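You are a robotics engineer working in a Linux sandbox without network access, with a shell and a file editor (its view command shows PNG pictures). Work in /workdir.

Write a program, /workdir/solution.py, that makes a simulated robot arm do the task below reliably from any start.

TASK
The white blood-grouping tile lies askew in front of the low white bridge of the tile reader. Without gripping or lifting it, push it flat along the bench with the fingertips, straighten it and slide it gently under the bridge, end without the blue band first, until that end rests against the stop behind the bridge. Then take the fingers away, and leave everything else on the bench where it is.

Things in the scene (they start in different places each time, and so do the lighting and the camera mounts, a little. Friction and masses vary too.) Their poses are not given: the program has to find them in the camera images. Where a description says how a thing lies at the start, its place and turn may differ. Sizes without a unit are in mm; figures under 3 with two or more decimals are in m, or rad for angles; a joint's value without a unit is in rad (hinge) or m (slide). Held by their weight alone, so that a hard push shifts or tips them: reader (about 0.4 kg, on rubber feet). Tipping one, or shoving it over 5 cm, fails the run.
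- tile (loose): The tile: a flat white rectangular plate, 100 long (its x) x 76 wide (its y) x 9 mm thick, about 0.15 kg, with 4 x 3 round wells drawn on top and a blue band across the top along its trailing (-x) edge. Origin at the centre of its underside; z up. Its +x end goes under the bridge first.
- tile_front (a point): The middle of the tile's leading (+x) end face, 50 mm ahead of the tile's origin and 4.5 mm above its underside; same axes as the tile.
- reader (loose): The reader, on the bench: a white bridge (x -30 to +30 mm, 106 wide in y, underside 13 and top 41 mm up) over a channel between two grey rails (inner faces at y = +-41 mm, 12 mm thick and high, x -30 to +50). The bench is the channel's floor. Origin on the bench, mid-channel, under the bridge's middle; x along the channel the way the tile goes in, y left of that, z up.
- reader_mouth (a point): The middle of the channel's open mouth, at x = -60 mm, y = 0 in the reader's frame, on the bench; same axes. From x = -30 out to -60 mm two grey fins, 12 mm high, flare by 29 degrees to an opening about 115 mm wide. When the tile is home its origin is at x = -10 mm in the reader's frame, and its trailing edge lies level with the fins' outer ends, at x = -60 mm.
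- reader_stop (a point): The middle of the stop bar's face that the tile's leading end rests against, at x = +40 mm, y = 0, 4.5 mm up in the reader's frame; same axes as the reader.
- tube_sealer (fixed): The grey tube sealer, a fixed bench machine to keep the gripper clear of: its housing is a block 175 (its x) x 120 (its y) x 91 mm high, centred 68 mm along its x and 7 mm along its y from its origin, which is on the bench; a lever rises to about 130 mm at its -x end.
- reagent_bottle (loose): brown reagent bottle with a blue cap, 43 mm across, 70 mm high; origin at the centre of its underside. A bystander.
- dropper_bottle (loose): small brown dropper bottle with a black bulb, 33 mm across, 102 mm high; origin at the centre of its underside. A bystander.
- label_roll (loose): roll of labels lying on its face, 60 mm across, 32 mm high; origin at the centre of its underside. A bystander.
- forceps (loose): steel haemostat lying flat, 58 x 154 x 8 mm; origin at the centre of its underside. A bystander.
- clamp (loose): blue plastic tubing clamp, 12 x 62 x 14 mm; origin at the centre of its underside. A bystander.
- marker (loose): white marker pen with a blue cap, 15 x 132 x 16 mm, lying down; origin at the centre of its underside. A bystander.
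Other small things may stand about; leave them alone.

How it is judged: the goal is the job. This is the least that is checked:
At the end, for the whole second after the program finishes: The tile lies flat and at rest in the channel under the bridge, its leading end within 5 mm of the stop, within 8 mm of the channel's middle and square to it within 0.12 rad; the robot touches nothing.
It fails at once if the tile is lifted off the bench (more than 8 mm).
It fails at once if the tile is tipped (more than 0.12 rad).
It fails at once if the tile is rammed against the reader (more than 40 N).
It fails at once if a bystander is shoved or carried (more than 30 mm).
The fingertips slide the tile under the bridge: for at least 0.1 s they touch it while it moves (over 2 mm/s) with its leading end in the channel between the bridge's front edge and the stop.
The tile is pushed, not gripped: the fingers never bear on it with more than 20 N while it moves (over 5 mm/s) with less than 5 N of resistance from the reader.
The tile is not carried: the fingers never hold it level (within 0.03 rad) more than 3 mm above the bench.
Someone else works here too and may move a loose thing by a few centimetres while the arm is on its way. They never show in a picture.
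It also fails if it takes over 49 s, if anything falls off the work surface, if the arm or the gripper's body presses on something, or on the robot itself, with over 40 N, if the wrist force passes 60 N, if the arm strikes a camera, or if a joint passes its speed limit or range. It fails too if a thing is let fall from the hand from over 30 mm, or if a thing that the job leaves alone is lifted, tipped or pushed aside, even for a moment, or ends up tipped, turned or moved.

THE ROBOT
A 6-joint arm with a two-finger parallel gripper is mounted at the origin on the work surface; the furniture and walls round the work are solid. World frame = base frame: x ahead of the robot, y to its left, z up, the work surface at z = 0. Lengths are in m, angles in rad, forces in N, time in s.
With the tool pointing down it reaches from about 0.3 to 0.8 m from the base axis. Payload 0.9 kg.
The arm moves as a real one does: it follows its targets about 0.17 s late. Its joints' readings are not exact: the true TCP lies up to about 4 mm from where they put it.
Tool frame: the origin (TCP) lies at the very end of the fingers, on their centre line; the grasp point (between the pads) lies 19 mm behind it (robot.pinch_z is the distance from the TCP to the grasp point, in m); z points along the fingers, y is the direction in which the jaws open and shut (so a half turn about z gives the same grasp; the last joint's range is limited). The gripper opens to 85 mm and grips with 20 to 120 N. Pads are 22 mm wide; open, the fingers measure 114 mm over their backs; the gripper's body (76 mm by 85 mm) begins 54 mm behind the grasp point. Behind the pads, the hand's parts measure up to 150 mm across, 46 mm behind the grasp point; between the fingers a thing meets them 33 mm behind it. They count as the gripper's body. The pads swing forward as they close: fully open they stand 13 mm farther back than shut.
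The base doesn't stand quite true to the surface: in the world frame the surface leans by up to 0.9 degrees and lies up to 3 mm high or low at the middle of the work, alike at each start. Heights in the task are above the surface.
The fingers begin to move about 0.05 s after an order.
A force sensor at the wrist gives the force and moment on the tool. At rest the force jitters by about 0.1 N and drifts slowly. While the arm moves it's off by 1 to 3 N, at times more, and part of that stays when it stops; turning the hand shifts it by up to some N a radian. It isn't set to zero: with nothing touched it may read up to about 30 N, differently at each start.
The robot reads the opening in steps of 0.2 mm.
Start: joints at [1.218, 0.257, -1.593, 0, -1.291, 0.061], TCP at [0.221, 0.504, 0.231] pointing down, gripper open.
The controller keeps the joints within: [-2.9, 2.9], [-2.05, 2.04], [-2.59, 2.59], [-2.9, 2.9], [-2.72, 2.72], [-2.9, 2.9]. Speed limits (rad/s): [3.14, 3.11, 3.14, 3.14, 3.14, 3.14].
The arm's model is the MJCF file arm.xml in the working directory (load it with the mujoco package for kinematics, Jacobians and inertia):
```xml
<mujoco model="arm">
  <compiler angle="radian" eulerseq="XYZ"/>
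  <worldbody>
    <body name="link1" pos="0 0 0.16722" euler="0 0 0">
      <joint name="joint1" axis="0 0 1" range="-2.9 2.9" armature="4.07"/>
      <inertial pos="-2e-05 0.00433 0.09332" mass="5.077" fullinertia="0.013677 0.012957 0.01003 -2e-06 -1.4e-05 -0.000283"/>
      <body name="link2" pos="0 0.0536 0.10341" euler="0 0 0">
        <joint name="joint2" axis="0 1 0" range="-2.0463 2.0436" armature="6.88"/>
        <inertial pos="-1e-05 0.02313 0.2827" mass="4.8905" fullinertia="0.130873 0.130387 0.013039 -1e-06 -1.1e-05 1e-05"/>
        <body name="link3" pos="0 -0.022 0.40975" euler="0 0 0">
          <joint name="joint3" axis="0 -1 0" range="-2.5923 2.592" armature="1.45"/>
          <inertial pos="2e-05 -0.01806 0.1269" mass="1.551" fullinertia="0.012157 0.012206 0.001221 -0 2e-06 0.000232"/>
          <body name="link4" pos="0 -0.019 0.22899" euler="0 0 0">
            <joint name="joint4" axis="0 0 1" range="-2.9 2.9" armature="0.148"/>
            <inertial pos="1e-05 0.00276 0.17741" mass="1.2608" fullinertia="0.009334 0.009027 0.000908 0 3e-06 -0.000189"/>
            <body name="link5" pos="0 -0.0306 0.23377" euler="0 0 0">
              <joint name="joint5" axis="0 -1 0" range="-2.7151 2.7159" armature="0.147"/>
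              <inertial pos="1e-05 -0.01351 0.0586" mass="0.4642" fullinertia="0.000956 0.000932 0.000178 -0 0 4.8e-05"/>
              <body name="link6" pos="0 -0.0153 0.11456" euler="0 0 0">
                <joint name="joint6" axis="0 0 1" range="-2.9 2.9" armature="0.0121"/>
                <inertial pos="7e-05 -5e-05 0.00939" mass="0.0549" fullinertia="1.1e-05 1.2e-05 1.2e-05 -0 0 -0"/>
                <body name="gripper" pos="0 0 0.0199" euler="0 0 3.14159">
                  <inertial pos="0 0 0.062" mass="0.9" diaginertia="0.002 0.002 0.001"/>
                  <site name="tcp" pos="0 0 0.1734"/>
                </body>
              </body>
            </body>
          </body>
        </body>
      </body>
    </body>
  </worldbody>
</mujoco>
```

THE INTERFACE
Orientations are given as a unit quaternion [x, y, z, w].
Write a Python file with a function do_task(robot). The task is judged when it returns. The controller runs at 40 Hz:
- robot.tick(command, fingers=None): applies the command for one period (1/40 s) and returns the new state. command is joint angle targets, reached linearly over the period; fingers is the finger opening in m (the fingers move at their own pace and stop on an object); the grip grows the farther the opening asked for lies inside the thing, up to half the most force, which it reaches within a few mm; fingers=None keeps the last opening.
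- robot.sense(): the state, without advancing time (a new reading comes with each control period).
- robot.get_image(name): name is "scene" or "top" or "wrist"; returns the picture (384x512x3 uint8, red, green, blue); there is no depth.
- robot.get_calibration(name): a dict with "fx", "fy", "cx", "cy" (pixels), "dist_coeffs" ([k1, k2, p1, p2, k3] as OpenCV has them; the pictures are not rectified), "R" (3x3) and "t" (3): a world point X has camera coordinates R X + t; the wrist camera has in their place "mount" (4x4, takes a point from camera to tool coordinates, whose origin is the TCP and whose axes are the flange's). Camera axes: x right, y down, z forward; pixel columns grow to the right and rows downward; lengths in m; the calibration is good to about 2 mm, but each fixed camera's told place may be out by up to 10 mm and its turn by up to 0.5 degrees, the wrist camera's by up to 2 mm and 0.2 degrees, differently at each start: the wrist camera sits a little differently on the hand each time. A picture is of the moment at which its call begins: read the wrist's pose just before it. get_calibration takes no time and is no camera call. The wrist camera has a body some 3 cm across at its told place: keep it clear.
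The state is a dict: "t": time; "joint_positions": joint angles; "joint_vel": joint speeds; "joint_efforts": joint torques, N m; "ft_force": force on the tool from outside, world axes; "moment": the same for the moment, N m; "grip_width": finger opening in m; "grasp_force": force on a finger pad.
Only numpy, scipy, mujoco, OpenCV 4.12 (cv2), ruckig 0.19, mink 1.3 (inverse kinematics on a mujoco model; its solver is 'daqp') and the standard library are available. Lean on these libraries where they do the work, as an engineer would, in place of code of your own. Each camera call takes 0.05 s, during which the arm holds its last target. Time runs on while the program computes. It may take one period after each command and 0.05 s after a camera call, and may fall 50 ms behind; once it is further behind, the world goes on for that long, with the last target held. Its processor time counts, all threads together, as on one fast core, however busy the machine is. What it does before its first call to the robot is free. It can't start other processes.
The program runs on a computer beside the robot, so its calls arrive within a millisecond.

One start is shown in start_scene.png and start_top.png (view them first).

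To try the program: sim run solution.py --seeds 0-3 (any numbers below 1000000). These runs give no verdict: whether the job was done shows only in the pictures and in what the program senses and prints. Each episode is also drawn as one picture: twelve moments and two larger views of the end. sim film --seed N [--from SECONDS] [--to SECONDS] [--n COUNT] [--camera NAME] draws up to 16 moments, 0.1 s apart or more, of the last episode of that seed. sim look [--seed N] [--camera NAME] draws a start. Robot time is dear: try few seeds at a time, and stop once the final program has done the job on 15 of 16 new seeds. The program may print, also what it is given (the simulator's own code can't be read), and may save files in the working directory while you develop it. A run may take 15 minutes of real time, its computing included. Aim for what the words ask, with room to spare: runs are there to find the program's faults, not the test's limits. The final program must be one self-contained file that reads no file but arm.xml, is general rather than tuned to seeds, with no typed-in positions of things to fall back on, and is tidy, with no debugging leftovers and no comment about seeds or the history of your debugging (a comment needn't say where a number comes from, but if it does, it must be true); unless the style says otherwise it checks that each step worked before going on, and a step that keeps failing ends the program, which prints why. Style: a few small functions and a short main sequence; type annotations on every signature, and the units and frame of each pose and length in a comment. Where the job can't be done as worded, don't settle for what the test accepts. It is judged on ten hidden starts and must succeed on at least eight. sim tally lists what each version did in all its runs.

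View /workdir/start_scene.png

View /workdir/start_top.png

```bash
cd /workdir; ls -la; sim --help; sim run --help; sim look --help; sim film --help; nproc; python -V
```

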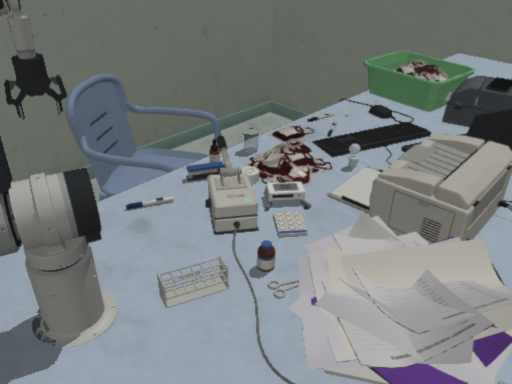

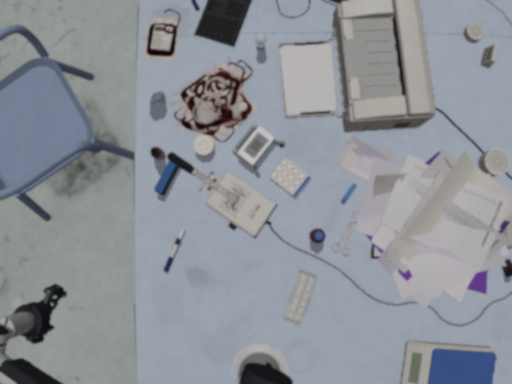

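```text
total 432
drwxr-xr-x  3 agent agent   4096 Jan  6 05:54 .
drwxr-xr-x 23 root  root    4096 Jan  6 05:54 ..
-rw-r--r--  1 agent agent   2078 Jan  1  1970 arm.xml
drwxr-xr-x  2 agent agent   4096 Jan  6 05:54 pics
-rw-r--r--  1 agent agent 221325 Jan  1  1970 start_scene.png
-rw-r--r--  1 agent agent 197979 Jan  1  1970 start_top.png
usage: sim [-h] {run,look,film,tally} ...

positional arguments:
  {run,look,film,tally}

options:
  -h, --help            show this help message and exit
usage: sim run [-h] [--seeds SEEDS] [--film] program

positional arguments:
  program

options:
  -h, --help     show this help message and exit
  --seeds SEEDS
  --film
usage: sim look [-h] [--seed SEED] [--camera CAMERA]

options:
  -h, --help       show this help message and exit
  --seed SEED
  --camera CAMERA
usage: sim film [-h] [--seed SEED] [--from START] [--to STOP] [--n N]
                [--camera CAMERA]

options:
  -h, --help       show this help message and exit
  --seed SEED
  --from START
  --to STOP
  --n N
  --camera CAMERA
4
Python 3.13.15
```

```bash
cd /workdir; for s in 0 1 2 3 4 5; do sim look --seed $s --camera top; done; sim look --seed 0 --camera wrist; sim look --seed 0; ls pics; sim tally
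```

```text
picture: /workdir/pics/look_1.png
picture: /workdir/pics/look_2.png
picture: /workdir/pics/look_3.png
picture: /workdir/pics/look_4.png
picture: /workdir/pics/look_5.png
picture: /workdir/pics/look_6.png
picture: /workdir/pics/look_7.png
picture: /workdir/pics/look_8.png
look_1.png
look_2.png
look_3.png
look_4.png
look_5.png
look_6.png
look_7.png
look_8.png
no runs yet
```

```bash
cd /workdir; python -c "
import cv2,numpy as np
ims=[cv2.imread(f'pics/look_{i}.png') for i in range(1,9)]
print([i.shape for i in ims])
cv2.imwrite('m.png',np.vstack([np.hstack(ims[:3]),np.hstack(ims[3:6])]))
cv2.imwrite('m2.png',np.hstack(ims[6:]))
"
```

View /workdir/m.png

View /workdir/m2.png

```text
[(384, 512, 3), (384, 512, 3), (384, 512, 3), (384, 512, 3), (384, 512, 3), (384, 512, 3), (384, 512, 3), (384, 512, 3)]
```

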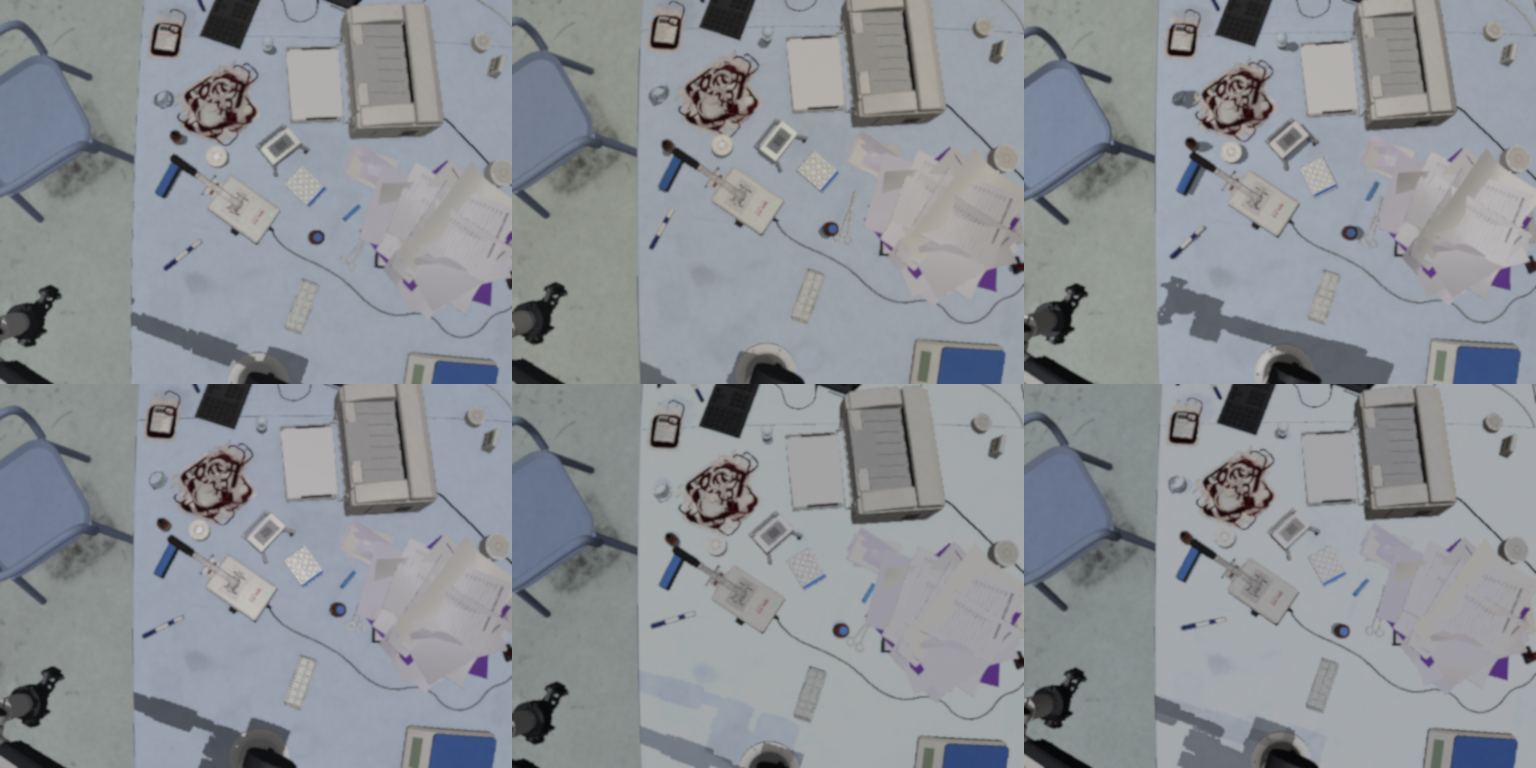

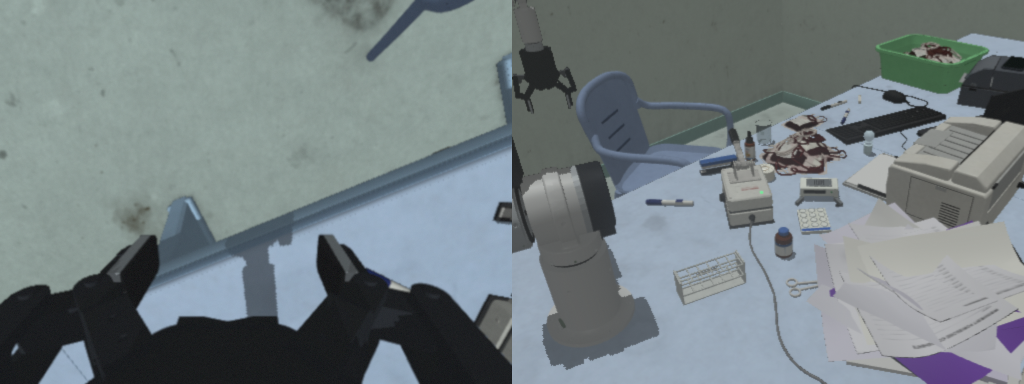

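```bash
cd /workdir; mkdir -p d; cat > probe.py <<'E'
import numpy as np, cv2, pickle
def do_task(robot):
    s=robot.sense(); print(s, robot.pinch_z, [a for a in dir(robot) if a[0]!='_'])
    out={}
    for n in ("scene","top","wrist"):
        c=robot.get_calibration(n); print(n,c); out[n]=(c,robot.get_image(n))
    pickle.dump(out,open('d/probe.pkl','wb'))
E
sim run probe.py --seeds 0; ls d pics
python -c "
import cv2,pickle,numpy as np
o=pickle.load(open('d/probe.pkl','rb'))
a=cv2.resize(o['top'][1][100:260,220:380,::-1],None,fx=5,fy=5,interpolation=cv2.INTER_CUBIC)
b=cv2.resize(o['scene'][1][140:300,220:380,::-1],None,fx=5,fy=5,interpolation=cv2.INTER_CUBIC)
cv2.imwrite('m.png',np.hstack([a,b]))"
```

View /workdir/m.png

```text
seed 0: ran (1.45 s)
  peaks (forces smoothed over 0.04 s; joint_speed as a share of its limit): {'wrist_N': 0.08, 'joint_speed': 0.0}
  printed:
    {'t': 0.0, 'joint_positions': array([ 1.21756488e+00,  2.57639633e-01, -1.59389511e+00,  7.69495789e-05,
           -1.29109945e+00,  6.05223002e-02]), 'joint_vel': array([ 0.00135345, -0.00082469, -0.00224567, -0.00166824, -0.00445671,
           -0.00014989]), 'joint_efforts': array([ 2.02479820e-01, -2.62973249e+01,  1.67266495e+01, -5.52821939e-01,
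           -6.20345377e-03,  3.00134160e-03]), 'ft_force': array([  5.91322207,  11.28651156, -18.89988582]), 'moment': array([ 0.26961699, -0.34582759, -0.12139994]), 'grasp_force': 0.0, 'grip_width': 0.085455} 0.0187 ['MotionError', 'get_calibration', 'get_image', 'pinch_z', 'sense', 'tick']
    scene {'fx': 479.76414458896704, 'fy': 479.76414458896704, 'cx': 258.74328532563237, 'cy': 199.35018994421762, 'dist_coeffs': array([0.00346707, 0.        , 0.        , 0.        , 0.        ]), 'R': array([[ 0.68064016, -0.73233162, -0.0204787 ],
           [-0.40909121, -0.35672962, -0.83987401],
           [ 0.60776093,  0.58002964, -0.54239493]]), 't': array([-0.36814429,  0.24238241,  0.99604826])}
    top {'fx': 470.58572644792565, 'fy': 470.58572644792565, 'cx': 253.8326480566682, 'cy': 188.6265992675668, 'dist_coeffs': array([-0.1695839,  0.       ,  0.       ,  0.       ,  0.       ]), 'R': array([[-2.21346116e-04, -9.99967100e-01,  8.10861254e-03],
           [-9.93550325e-01, -6.99539052e-04, -1.13389873e-01],
           [ 1.13391814e-01, -8.08141303e-03, -9.93517482e-01]]), 't': array([0.01584031, 0.55341613, 1.29916715])}
    wrist {'fx': 265.99701441065656, 'fy': 265.99701441065656, 'cx': 251.23461913924618, 'cy': 188.07824122874126, 'dist_coeffs': array([0.01268548, 0.        , 0.        , 0.        , 0.        ]), 'mount': array([[-2.16201294e-04, -9.60551908e-01, -2.78100674e-01,
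             7.04293336e-02],
           [ 9.99999086e-01,  1.63530887e-04, -1.34225134e-03,
             7.91699026e-03],
           [ 1.33478013e-03, -2.78100710e-01,  9.60550995e-01,
            -1.43132642e-01],
           [ 0.00000000e+00,  0.00000000e+00,  0.00000000e+00,
             1.00000000e+00]])}
1 run
d:
probe.pkl

pics:
look_1.png
look_2.png
look_3.png
look_4.png
look_5.png
look_6.png
look_7.png
look_8.png
```

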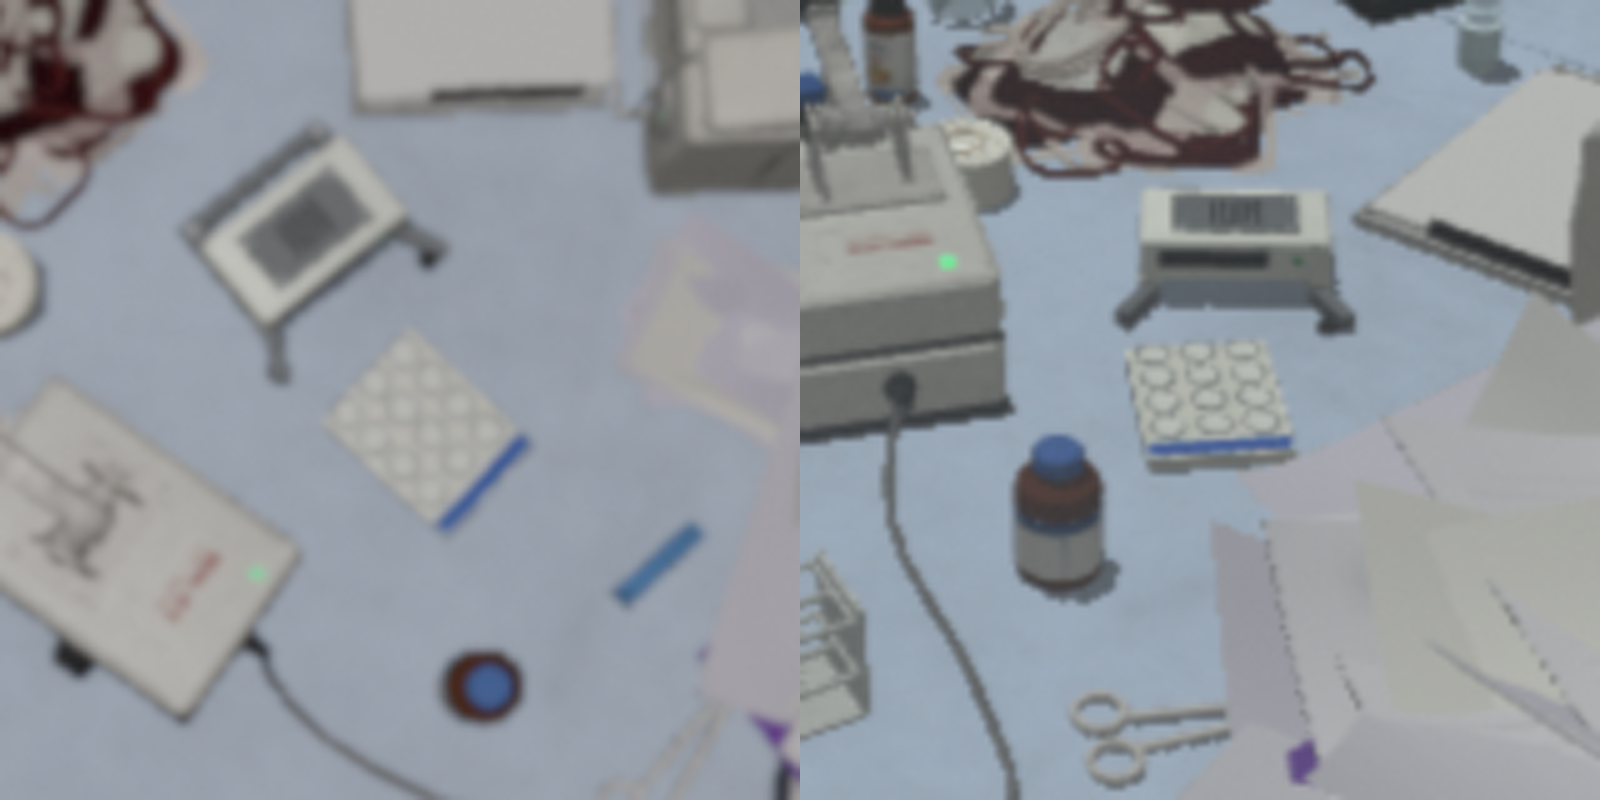

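```bash
cd /workdir; cat > probe.py <<'E'
import numpy as np, cv2, pickle, mujoco, time
from scipy.spatial.transform import Rotation as Ro
M=mujoco.MjModel.from_xml_path('arm.xml'); D=mujoco.MjData(M)
def fk(q):
    D.qpos[:]=q; mujoco.mj_kinematics(M,D); mujoco.mj_comPos(M,D)
    T=np.eye(4); T[:3,:3]=D.site_xmat[0].reshape(3,3); T[:3,3]=D.site_xpos[0]; return T
def ik(p,yaw,q):
    c,s=np.cos(yaw),np.sin(yaw); R=np.array([[c,s,0],[s,-c,0],[0,0,-1]]); q=q.copy()
    for i in range(50):
        T=fk(q); e=np.r_[p-T[:3,3],Ro.from_matrix(R@T[:3,:3].T).as_rotvec()]
        J=np.zeros((6,6)); mujoco.mj_jacSite(M,D,J[:3],J[3:],0)
        d=np.linalg.solve(J,e); q+=d*min(1,.3/np.abs(d).max())
    return q
def do_task(robot):
    q=robot.sense()['joint_positions']; print(fk(q))
    out={n:(robot.get_calibration(n),robot.get_image(n)) for n in ('top','scene')}
    out['w']=[]
    for p,yaw,T in [((.53,-.14,.23),.7,2.5),((.53,-.14,.14),.7,1),((.58,-.10,.10),.7,1),((.52,-.15,.10),.7,1),((.53,-.14,.14),.2,1)]:
        q1=ik(np.array(p),yaw,q); n=int(T*40)
        for i in range(1,n+20):
            u=min(1,i/n); robot.tick(q+(q1-q)*(u**3*(10-15*u+6*u*u)),.05)
        q=q1; s=robot.sense(); im=robot.get_image('wrist'); print(q1,fk(s['joint_positions'])[:3,3],s['ft_force'],s['grip_width'])
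        out['w'].append((fk(s['joint_positions']),im))
    out['wc']=robot.get_calibration('wrist')
    out['scene2']=robot.get_image('scene')
    pickle.dump(out,open('d/p_%d.pkl'%(out['wc']['fx']*1000),'wb'))
E
sim run probe.py --seeds 0; sim run probe.py --seeds 4; ls -t d
python -c "
import cv2,pickle,numpy as np,glob
for k,f in enumerate(sorted(glob.glob('d/p_*'))):
  o=pickle.load(open(f,'rb')); ims=[w[1] for w in o['w']]+[o['scene2']]
  cv2.imwrite(f'm{k}.png',np.vstack([np.hstack(ims[:3]),np.hstack(ims[3:6])])[...,::-1])"
```

View /workdir/m0.png

View /workdir/m1.png

```text
seed 0: ran (10.57 s)
  peaks (forces smoothed over 0.04 s; joint_speed as a share of its limit): {'wrist_N': 0.7, 'joint_speed': 0.33}
  printed:
    [[ 4.02065979e-01  9.15610596e-01 -4.29692936e-04  2.21044194e-01]
     [ 9.15610102e-01 -4.02066209e-01 -9.51645906e-04  5.03335545e-01]
     [-1.04410209e-03 -1.08067493e-05 -9.99999455e-01  2.30777895e-01]
     [ 0.00000000e+00  0.00000000e+00  0.00000000e+00  1.00000000e+00]]
    [-1.97468194e-01  2.53760102e-01 -1.60043662e+00  2.55033902e-18
     -1.28739593e+00 -8.97465541e-01] [ 0.53011999 -0.13967894  0.2300811 ] [  7.0320473   11.14475275 -19.19779731] 0.050007
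    [-1.97468194e-01  3.34900572e-01 -1.70632689e+00 -5.10340111e-18
     -1.10036519e+00 -8.97465541e-01] [ 0.5301185  -0.14001058  0.14024712] [  6.87948027  11.08090197 -19.14613335] 0.050007
    [-1.14125978e-01  4.68727293e-01 -1.61806391e+00  4.66751134e-18
     -1.05480145e+00 -8.14123324e-01] [ 0.57998435 -0.10016375  0.10023889] [  6.76310179  11.11499343 -19.11393881] 0.050007
    [-2.19269170e-01  3.68505839e-01 -1.76025231e+00 -2.97654846e-17
     -1.01283450e+00 -9.19266516e-01] [ 0.52008342 -0.14981799  0.09990175] [  7.1246934   10.94721616 -19.14916882] 0.050007
    [-1.97468194e-01  3.34900572e-01 -1.70632689e+00  3.49029834e-19
     -1.10036519e+00 -3.97465541e-01] [ 0.52973299 -0.14018088  0.13966989] [  7.13886229   9.95758201 -18.90626651] 0.050007
seed 0 drawn, picture: /workdir/pics/film_2_0.png
1 run
seed 4: ran (10.57 s)
  peaks (forces smoothed over 0.04 s; joint_speed as a share of its limit): {'wrist_N': 0.7, 'joint_speed': 0.33}
  printed:
    [[ 4.02098349e-01  9.15596362e-01 -4.67816573e-04  2.21011420e-01]
     [ 9.15595822e-01 -4.02098620e-01 -9.95435522e-04  5.03335903e-01]
     [-1.09952554e-03 -2.80679199e-05 -9.99999395e-01  2.30741323e-01]
     [ 0.00000000e+00  0.00000000e+00  0.00000000e+00  1.00000000e+00]]
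    [-1.97468194e-01  2.53760102e-01 -1.60043662e+00 -1.43432552e-17
     -1.28739593e+00 -8.97465541e-01] [ 0.53013596 -0.13966339  0.23007756] [-13.27163806  -0.2671563   -3.82039108] 0.050007
    [-1.97468194e-01  3.34900572e-01 -1.70632689e+00  7.56520867e-18
     -1.10036519e+00 -8.97465541e-01] [ 0.53013296 -0.13998094  0.14028287] [-13.23163844  -0.66525013  -4.04999348] 0.050007
    [-1.14125978e-01  4.68727293e-01 -1.61806391e+00  4.05369572e-18
     -1.05480145e+00 -8.14123324e-01] [ 0.57997117 -0.10016907  0.10019677] [-13.35700668  -0.568493    -4.2017965 ] 0.050007
    [-2.19269170e-01  3.68505839e-01 -1.76025231e+00  2.00543659e-19
     -1.01283450e+00 -9.19266516e-01] [ 0.52011214 -0.14980784  0.09989758] [-12.98855438  -0.31163495  -4.17170574] 0.050007
    [-1.97468194e-01  3.34900572e-01 -1.70632689e+00  5.07339754e-18
     -1.10036519e+00 -3.97465541e-01] [ 0.52976006 -0.14017011  0.13965741] [-13.26532061  -0.16293842  -3.77994071] 0.050007
seed 4 drawn, picture: /workdir/pics/film_3_4.png
1 run
p_265997.pkl
probe.pkl
```

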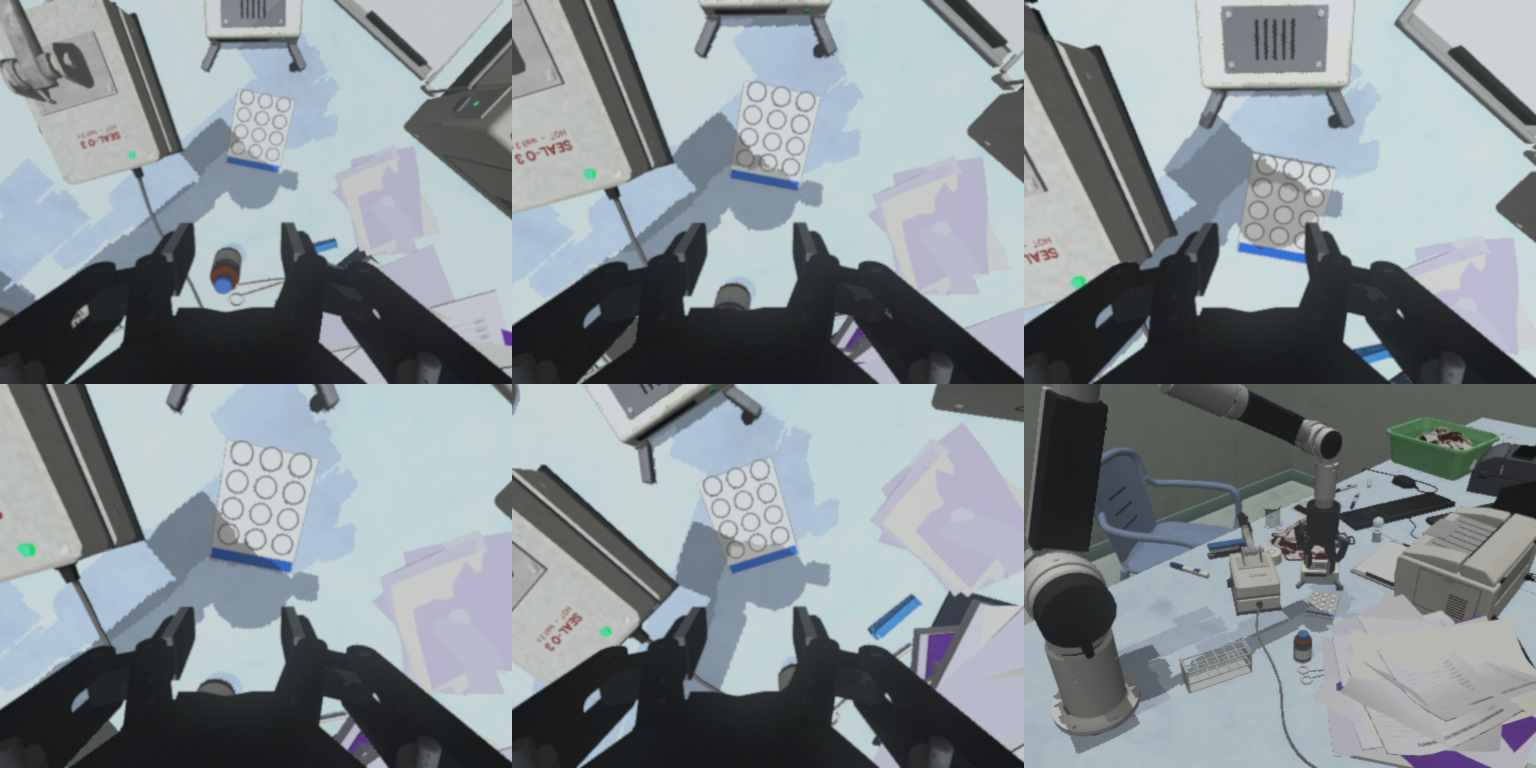

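```text
The path /workdir/m1.png does not exist. Please provide a valid path.
```

```bash
cd /workdir; cat > rect.py <<'E'
import cv2,pickle,numpy as np
o=pickle.load(open('d/p_265997.pkl','rb')); c=o['wc']
def rect(i,cen,yaw,z,half=.08,res=.0002):
    T,im=o['w'][i]; C=np.linalg.inv(T@c['mount'])
    g=np.arange(-half,half,res); X,Y=np.meshgrid(-g,-g,indexing='ij')
    P=np.stack([cen[0]+X*np.cos(yaw)-Y*np.sin(yaw),cen[1]+X*np.sin(yaw)+Y*np.cos(yaw),X*0+z],-1)@C[:3,:3].T+C[:3,3]
    u=P[...,:2]/P[...,2:]; u=u*(1+c['dist_coeffs'][0]*(u**2).sum(-1,keepdims=True))*c['fx']+[c['cx'],c['cy']]
    return cv2.remap(im,u.astype('f4'),None,cv2.INTER_CUBIC)[...,::-1]
def back(i,u,v,z):
    T=o['w'][i][0]@c['mount']; d=T[:3,:3]@[(u-c['cx'])/c['fx'],(v-c['cy'])/c['fx'],1]; return T[:3,3]+d*(z-T[2,3])/d[2]
if __name__=='__main__':
    t=back(3,265,118,.009); r=back(2,252,38,.041); print(t,r)
    cv2.imwrite('m.png',np.vstack([np.hstack([rect(3,t,.5,.009),rect(2,r,.7,.041)]),np.hstack([rect(2,r,.7,.012),rect(1,r,.7,.012)])]))
E
python rect.py
```

View /workdir/m.png

```bash
cd /workdir; for s in $(seq 6 29); do sim look --seed $s --camera top >/dev/null; done; sim tally; python -c "
import cv2,numpy as np
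ims=[cv2.resize(cv2.imread(f'pics/look_{i}.png')[105:265,215:375],None,fx=2,fy=2,interpolation=cv2.INTER_CUBIC) for i in range(9,33)]
cv2.imwrite('m2.png',np.vstack([np.hstack(ims[i:i+6]) for i in range(0,24,6)]))
"
```

View /workdir/m2.png

```text
[ 0.58207284 -0.12283686  0.009     ] [ 0.67569543 -0.03030365  0.041     ]
```

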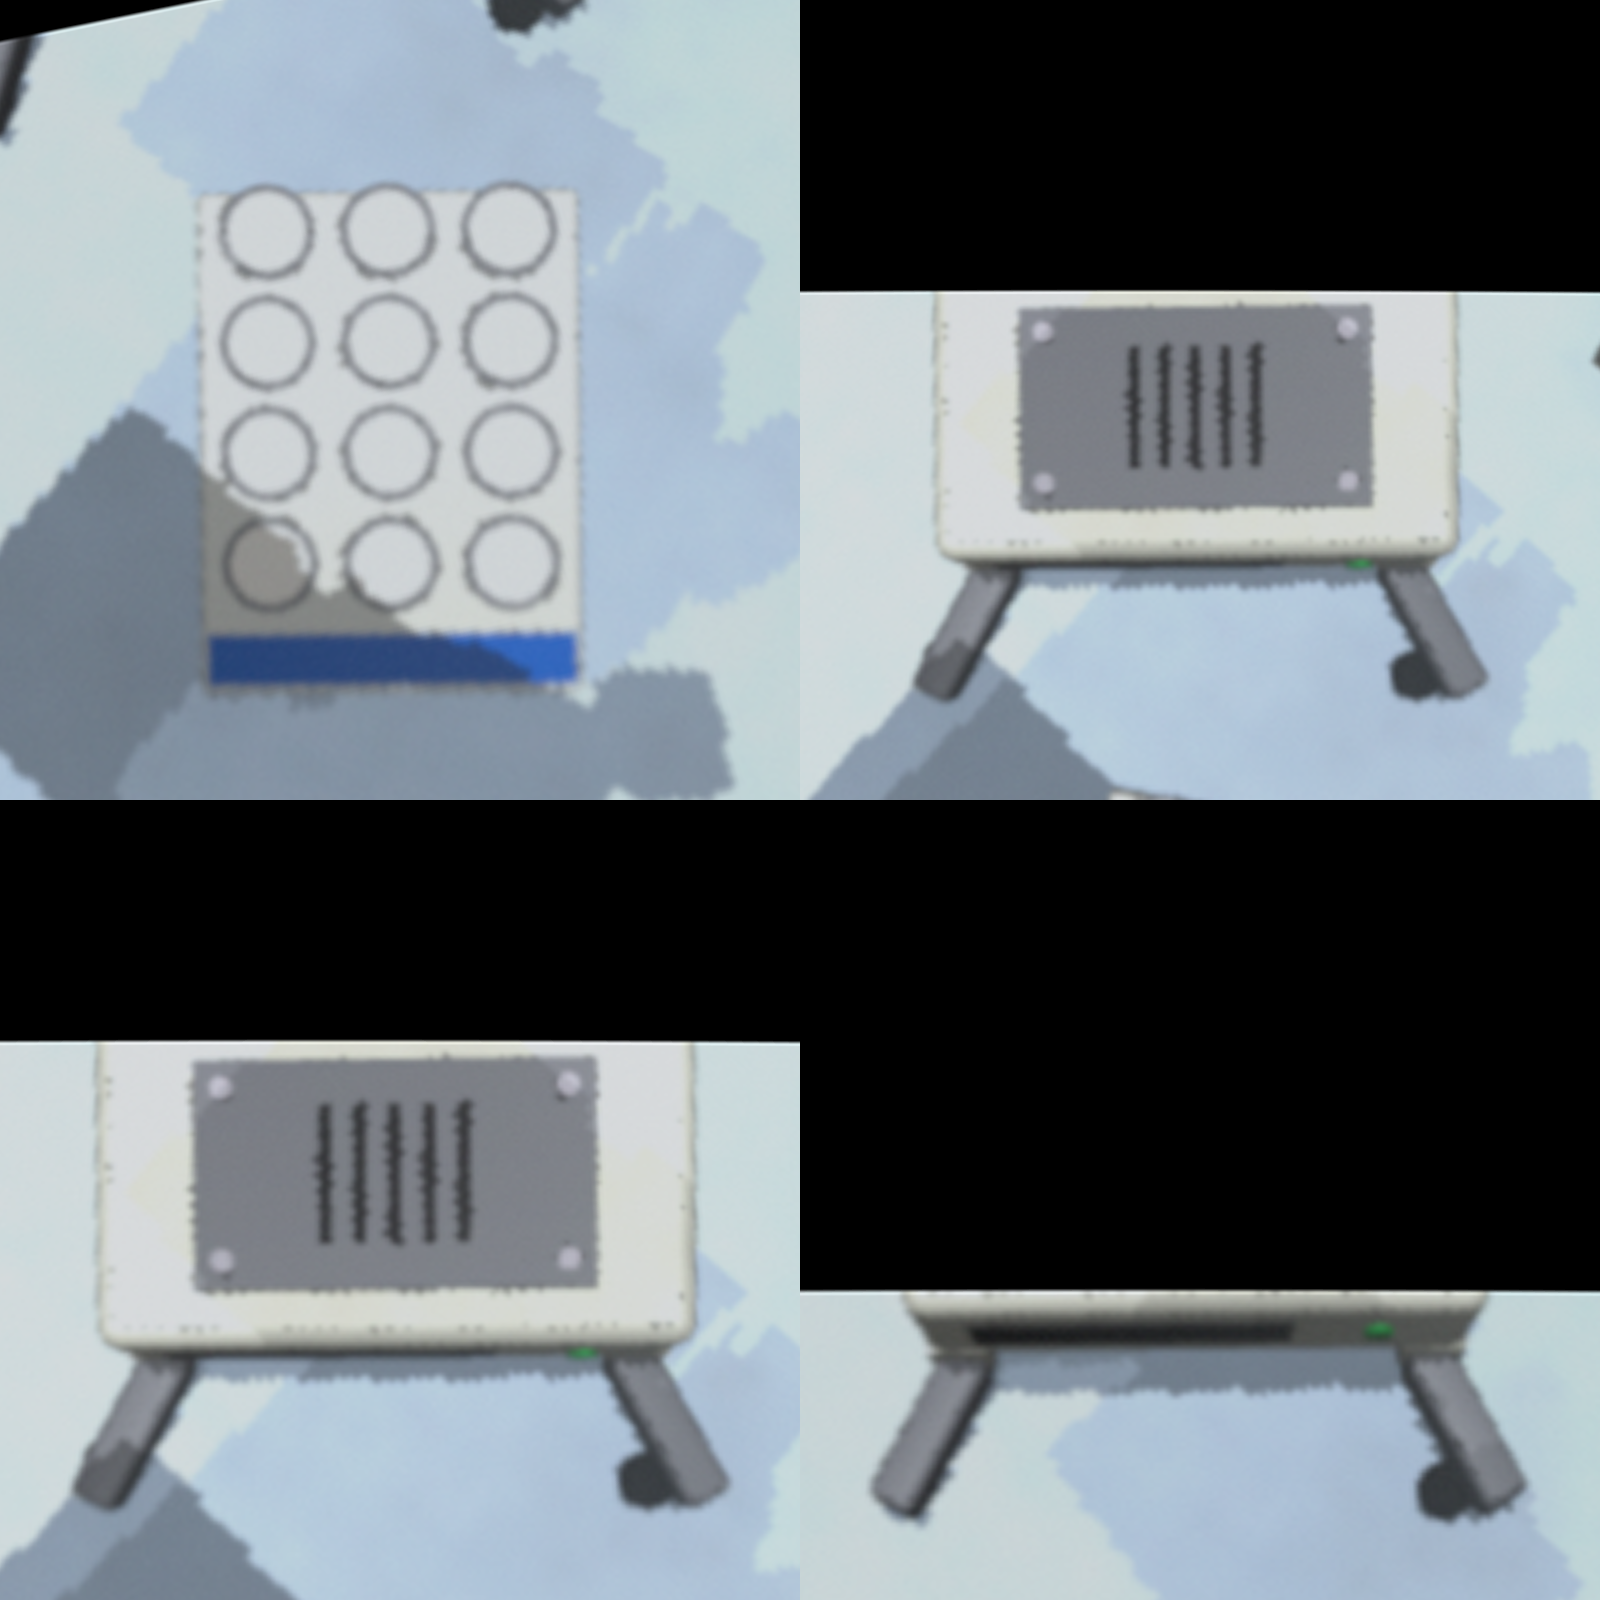

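```text
version 1, probe.py: 1 runs, on seeds 0; peak wrist force 0 N, highest fall 0 mm, largest shift of a thing to be left alone 0 mm
version 2, probe.py: 2 runs, on seeds 0,4; peak wrist force 1 N, highest fall 0 mm, largest shift of a thing to be left alone 0 mm
The program as it stands hasn't run.
```

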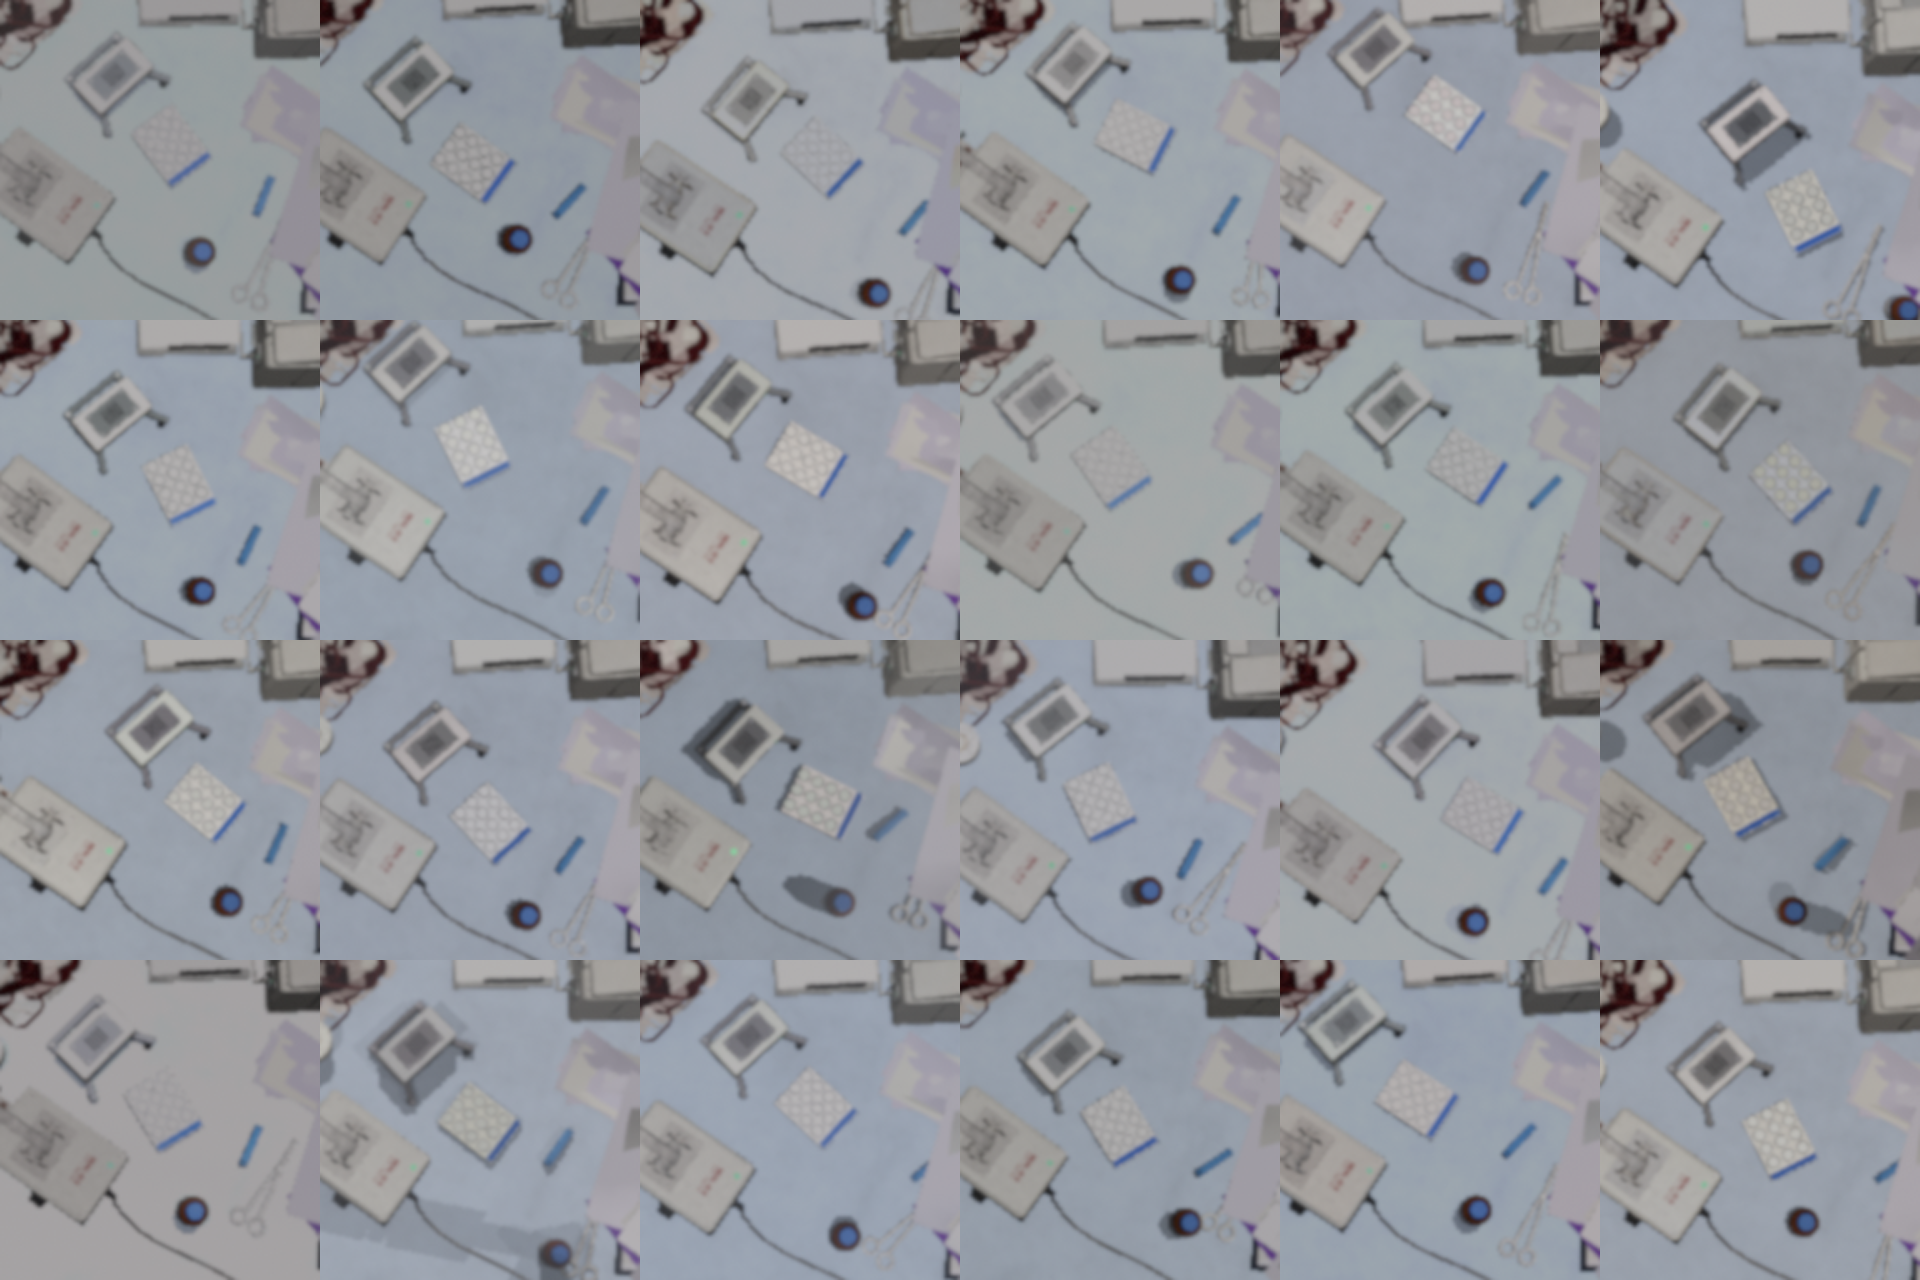

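```bash
cd /workdir; cat > vis.py <<'E'
from dataclasses import dataclass
from typing import Any, Callable

import cv2
import numpy as np
from scipy.optimize import least_squares

Array = np.ndarray

TILE_HALF_LENGTH, TILE_HALF_WIDTH, TILE_TOP = 0.050, 0.038, 0.009
WELL_XS, WELL_YS, WELL_RADIUS = (-0.025, -0.003, 0.019, 0.041), (-0.024, 0.0, 0.024), 0.0091
BAND_REAR, BAND_FRONT, BAND_HALF_WIDTH = -0.049, -0.039, 0.0365
BRIDGE_FRONT, BRIDGE_TOP, BRIDGE_HALF_WIDTH = -0.030, 0.041, 0.053
PLATE_HALF_X, PLATE_HALF_Y = 0.020, 0.035
SLOT_YS, SLOT_HALF_LENGTH = (-0.012, -0.006, 0.0, 0.006, 0.012), 0.012


class StepFailed(Exception):
    """A step did not work; the message says why."""


def pose(x: float = 0.0, y: float = 0.0, z: float = 0.0, yaw: float = 0.0) -> Array:
    return np.array([x, y, z, yaw])


def place(frame: Array, points: Array) -> Array:
    """Points (..., 3) given in `frame`, expressed in that frame's parent."""
    c, s = np.cos(frame[3]), np.sin(frame[3])
    return points @ np.array([[c, s, 0], [-s, c, 0], [0, 0, 1]]) + frame[:3]


def compose(frame: Array, local: Array) -> Array:
    """A pose given in `frame`, expressed in that frame's parent."""
    return np.append(place(frame, local[:3]), frame[3] + local[3])


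def relative(frame: Array, other: Array) -> Array:
    """`other` expressed in `frame`; both are given in the same parent."""
    turn = (other[3] - frame[3] + np.pi) % (2 * np.pi) - np.pi
    return np.append(place(pose(yaw=-frame[3]), other[:3] - frame[:3]), turn)


@dataclass
class View:
    """One picture with its camera model."""
    image: Array  # logarithm of RGB, so that contrast is the same in light and shadow
    intrinsics: Array  # 3x3, pixels
    distortion: Array
    extrinsics: Array  # 3x4, world to camera, m

    def project(self, points: Array) -> Array:
        """Pixels (..., 2) of world points (..., 3)."""
        rays = points.reshape(-1, 3) @ self.extrinsics[:, :3].T + self.extrinsics[:, 3]
        pixels = cv2.projectPoints(rays, np.zeros(3), np.zeros(3), self.intrinsics, self.distortion)[0]
        return pixels.reshape(*points.shape[:-1], 2)

    def plan(self, frame: Array, half: int, step: float) -> Array:
        """The picture laid on the xy plane of the world pose `frame`: columns along x, rows
        along y, `half` cells of `step` m to each side of the origin."""
        corner, along_x, along_y = place(frame, step * (np.array([[0, 0, 0], [1, 0, 0], [0, 1, 0]]) - [half, half, 0]))
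        cell_to_world = np.vstack([np.column_stack([along_x - corner, along_y - corner, corner]), [0, 0, 1]])
        maps = cv2.initUndistortRectifyMap(self.intrinsics, self.distortion, np.linalg.inv(self.extrinsics @ cell_to_world),
                                           np.eye(3), (2 * half + 1,) * 2, cv2.CV_32FC1)
        return cv2.remap(self.image, *maps, cv2.INTER_LINEAR, borderMode=cv2.BORDER_REPLICATE)


def make_view(picture: Array, calibration: dict[str, Any], extrinsics: Array) -> View:
    c = calibration
    intrinsics = np.array([[c["fx"], 0, c["cx"]], [0, c["fy"], c["cy"]], [0, 0, 1]])
    image = cv2.GaussianBlur(np.log(picture.astype(np.float32) + 10), (0, 0), 0.6)
    return View(image, intrinsics, np.asarray(c["dist_coeffs"], float), extrinsics)


def blueness(image: Array) -> Array:
    """0 for white, grey and the bench, up to 1 for the band's blue."""
    return np.clip((image[..., 2] - image[..., 0] - 0.3) / 0.3, 0, 1)


def tile_cues(image: Array) -> Array:
    """Thin dark lines and blue, as two channels."""
    lines = cv2.morphologyEx(image[..., 0], cv2.MORPH_BLACKHAT, np.ones((3, 3), np.uint8))
    return cv2.GaussianBlur(np.dstack([np.clip(lines / 0.15, 0, 1), blueness(image)]), (0, 0), 0.8)


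def reader_cues(image: Array) -> Array:
    return image[..., 0] - cv2.GaussianBlur(image[..., 0], (0, 0), 8)


def paint_tile(x: Array, y: Array) -> Array:
    """Log RGB of the tile's top at x, y (m, tile frame), up to a constant."""
    rim = np.min([abs(np.hypot(x - a, y - b) - WELL_RADIUS) for a in WELL_XS for b in WELL_YS], axis=0)
    band = (x > BAND_REAR) & (x < BAND_FRONT) & (abs(y) < BAND_HALF_WIDTH)
    return -0.5 * (rim < 0.0005)[..., None] - band[..., None] * np.array([1.0, 0.6, 0.1])


def paint_reader(x: Array, y: Array) -> Array:
    """Log RGB of the bridge's top at x, y (m, reader frame), up to a constant."""
    plate = (abs(x) < PLATE_HALF_X) & (abs(y) < PLATE_HALF_Y)
    slots = (abs(x) < SLOT_HALF_LENGTH) & (np.min([abs(y - b) for b in SLOT_YS], axis=0) < 0.001)
    return -(0.5 * plate + 0.7 * slots)[..., None] * np.ones(3)


def tile_marks() -> Array:
    turns = np.linspace(0, 2 * np.pi, 12, endpoint=False)
    wells = [(a + WELL_RADIUS * np.cos(t), b + WELL_RADIUS * np.sin(t), t, 1) for a in WELL_XS for b in WELL_YS for t in turns]
    return np.array(wells + [(BAND_FRONT, y, 0, 0) for y in np.linspace(-0.032, 0.032, 17)])


def reader_marks() -> Array:
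    ends = [(s * PLATE_HALF_X, y, np.pi / 2 * (1 - s), 0) for s in (-1, 1) for y in np.linspace(-0.032, 0.032, 25)]
    sides = [(x, s * PLATE_HALF_Y, np.pi / 2 * s, 0) for s in (-1, 1) for x in np.linspace(-0.017, 0.017, 13)]
    slots = [(x, y, np.pi / 2, 1) for y in SLOT_YS for x in np.linspace(-0.009, 0.009, 5)]
    return np.array(ends + sides + slots)


@dataclass
class Face:
    """What the flat top of a thing looks like. Lengths in m, in the thing's frame."""
    name: str
    half_size: tuple[float, float]
    height: float
    paint: Callable[[Array, Array], Array]
    cues: Callable[[Array], Array]
    marks: Array  # rows: x, y, direction across the mark (rad), 1 for a dark line or 0 for a dark-to-light edge


TILE = Face("tile", (0.051, 0.037), TILE_TOP, paint_tile, tile_cues, tile_marks())
READER = Face("reader", (0.028, 0.049), BRIDGE_TOP, paint_reader, reader_cues, reader_marks())


def search(view: View, face: Face, around: Array, reach: float, turns: Array, step: float) -> Array:
    """Rough world pose of the best match of `face` within `reach` m of the world pose `around`,
    trying the `turns` (rad) from its yaw, on a grid of `step` m."""
    nx, ny = (round(h / step) for h in face.half_size)
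    fine = np.meshgrid(*((np.arange(8 * n + 4) - 4 * n - 1.5) * step / 4 for n in (nx, ny)))
    template = face.cues(cv2.resize(face.paint(*fine).astype(np.float32), None, fx=0.25, fy=0.25, interpolation=cv2.INTER_AREA))
    half = round(reach / step) + max(nx, ny)
    matches = []
    for turn in turns:
        frame = compose(around, pose(yaw=turn))
        cues = face.cues(view.plan(frame + pose(z=face.height), half, step))
        _, score, _, (col, row) = cv2.minMaxLoc(cv2.matchTemplate(cues, template, cv2.TM_CCOEFF_NORMED))
        matches.append((score, compose(frame, pose((col + nx - half) * step, (row + ny - half) * step))))
    search.score = max(m[0] for m in matches)
    return max(matches, key=lambda match: match[0])[1]


def fit(view: View, face: Face, guess: Array, marks: Array, height_slack: float = 0.01) -> Array:
    """World pose of `face`, found by laying its `marks` on the picture from a `guess` good to 3 mm."""
    points = np.column_stack([marks[:, :2], np.full(len(marks), face.height)])
    across = np.column_stack([np.cos(marks[:, 2]), np.sin(marks[:, 2]), np.zeros(len(marks))])
    step, rows, found = 0.00025, np.arange(len(marks)), guess
    for span in (14, 10, 6):
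        offsets = np.arange(-span - 6, span + 7) * step
        pixels = view.project(place(found, points[:, None] + across[:, None] * offsets[:, None]))
        shade = cv2.remap(view.image[..., 0], pixels.astype(np.float32), None, cv2.INTER_CUBIC, borderMode=cv2.BORDER_REPLICATE)
        line = np.minimum(shade[:, :-12], shade[:, 12:]) - shade[:, 6:-6]
        contrast = np.where(marks[:, 3:] > 0, line, shade[:, 8:-4] - shade[:, 4:-8])
        best = contrast.argmax(axis=1)
        seen = contrast.max(axis=1) > 0.03
        target = pixels[rows, best + 6]
        normal = pixels[:, -1] - pixels[:, 0]
        normal /= np.linalg.norm(normal, axis=1, keepdims=True)

        def misses(p: Array) -> Array:
            return np.append(((view.project(place(p, points)) - target) * normal).sum(axis=1) * seen, (p[2] - guess[2]) / height_slack)

        result = least_squares(misses, found, loss="soft_l1", f_scale=0.3, x_scale=[1, 1, 5, 30], ftol=1e-3)
        found = result.x
    share = np.mean(seen & (abs(result.fun[:-1]) < 0.8))
    fit.share = share; fit.rms=np.median(abs(result.fun))
    return found
E
cat > t1.py <<'E'
from vis import *
import pickle,time
np.set_printoptions(precision=4,suppress=True)
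cv2.setNumThreads(1)
o=pickle.load(open('d/p_265997.pkl','rb')); c=o['top'][0]
ims=[]
for i in list(range(1,7))+list(range(9,33)):
    im=cv2.imread(f'pics/look_{i}.png'); v=make_view(im[...,::-1],c,np.column_stack([c['R'],c['t']]))
    t=time.time(); r=search(v,READER,pose(.55,0),.35,np.radians(np.arange(0,180,6)),.003)
    b=[blueness(v.plan(compose(r,pose(s*.19,0,.009)),25,.003)).sum() for s in(-1,1)]
    print(i,r,round(search.score,2),np.round(b),round(time.time()-t,2))
c=o['wc']
for T,im in o['w']:
    v=make_view(im,c,np.linalg.inv(T@c['mount'])[:3])
    for F,g in((TILE,pose(.57,-.11,0,.7)),(READER,pose(.67,-.04,0,.7))):
        t=time.time(); r=search(v,F,g,.07,np.radians(np.arange(-42,43,3)),.0015); t1=time.time()
        f=fit(v,F,r,F.marks); print(F.name,r,round(search.score,2),f,round(fit.share,2),round(fit.rms,2),round(t1-t,3),round(time.time()-t1,3))
E
python t1.py
```

```text
1 [ 0.6741 -0.0841  0.      0.6283] 0.88 [44.  0.] 0.22
2 [ 0.6882 -0.0437  0.      0.8378] 0.89 [28.  0.] 0.18
3 [ 0.6923 -0.0414  0.      0.733 ] 0.83 [19.  0.] 0.17
4 [ 0.6666 -0.0443  0.      0.733 ] 0.85 [42.  0.] 0.15
5 [ 0.6653 -0.0294  0.      0.733 ] 0.86 [44.  0.] 0.16
6 [ 0.6729 -0.0468  0.      0.733 ] 0.83 [77.  0.] 0.16
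9 [ 0.6829 -0.0579  0.      0.733 ] 0.85 [28.  0.] 0.15
10 [ 0.6738 -0.0299  0.      0.733 ] 0.9 [81.  0.] 0.17
11 [ 0.6483 -0.0522  0.      0.8378] 0.8 [34.  0.] 0.22
12 [0.3174 0.1561 0.     2.7227] 0.76 [0. 0.] 0.13
13 [ 0.7224 -0.0345  0.      0.733 ] 0.84 [16.  0.] 0.14
14 [ 0.6126 -0.1066  0.      0.6283] 0.89 [55.  0.] 0.18
15 [ 0.6572 -0.0556  0.      0.6283] 0.86 [54.  0.] 0.21
16 [ 0.7291 -0.0285  0.      0.733 ] 0.89 [21.  0.] 0.17
17 [ 0.6791 -0.0315  0.      0.8378] 0.88 [21.  0.] 0.18
18 [ 0.6788 -0.014   0.      0.6283] 0.87 [11.  0.] 0.15
19 [ 0.668  -0.0593  0.      0.733 ] 0.86 [70.  0.] 0.15
20 [ 0.6642 -0.0705  0.      0.8378] 0.9 [39.  0.] 0.17
21 [ 0.6629 -0.1164  0.      0.733 ] 0.87 [67.  0.] 0.15
22 [ 0.6404 -0.053   0.      0.6283] 0.85 [70.  0.] 0.14
23 [ 0.6416 -0.0462  0.      0.8378] 0.87 [22.  0.] 0.14
24 [ 0.6768 -0.0265  0.      0.6283] 0.85 [30.  0.] 0.18
25 [ 0.6468 -0.0985  0.      0.733 ] 0.85 [49.  0.] 0.19
26 [ 0.681  -0.0272  0.      0.6283] 0.83 [30.  0.] 0.16
27 [ 0.6778 -0.0343  0.      0.733 ] 0.84 [60.  0.] 0.14
28 [ 0.6713 -0.0361  0.      0.733 ] 0.82 [46.  0.] 0.14
29 [ 0.6811 -0.0515  0.      0.733 ] 0.85 [21.  0.] 0.16
30 [ 0.6559 -0.0459  0.      0.733 ] 0.84 [78.  0.] 0.16
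31 [0.7037 0.0079 0.     0.6283] 0.82 [33.  0.] 0.15
32 [ 0.6403 -0.06    0.      0.733 ] 0.86 [70.  0.] 0.14
tile [ 0.5744 -0.1246  0.      0.4906] 0.89 [ 0.5742 -0.1249  0.0042  0.5082] 0.98 0.37 0.158 0.019
reader [ 0.674  -0.0308  0.      0.7   ] 0.69 [ 0.673  -0.0311  0.0001  0.7185] 0.75 0.03 0.057 0.02
tile [ 0.5744 -0.1246  0.      0.4906] 0.93 [ 0.5745 -0.1246  0.0031  0.5092] 0.98 0.28 0.162 0.02
reader [ 0.6765 -0.0267  0.      0.7   ] 0.34 [ 0.6603 -0.0385 -0.0015  0.6922] 0.42 0.14 0.053 0.023
tile [ 0.5744 -0.1246  0.      0.4906] 0.89 [ 0.5751 -0.1247  0.0028  0.5087] 0.93 0.24 0.163 0.021
reader [ 0.674  -0.0308  0.      0.7   ] 0.92 [ 0.6735 -0.0308  0.0022  0.7108] 1.0 0.03 0.06 0.021
tile [ 0.5744 -0.1246  0.      0.4906] 0.94 [ 0.5745 -0.1244  0.0023  0.5103] 0.99 0.32 0.185 0.022
reader [ 0.6835 -0.1189  0.      0.7   ] 0.26 [ 0.6859 -0.1183  0.001   0.7772] 0.12 0.0 0.057 0.028
tile [ 0.5744 -0.1246  0.      0.4906] 0.93 [ 0.5748 -0.1245  0.0029  0.5094] 0.98 0.28 0.169 0.02
reader [0.685  0.0352 0.     1.433 ] 0.46 [ 1.1029 -0.2035 -0.      4.3939] 0.0 0.0 0.056 0.135
```

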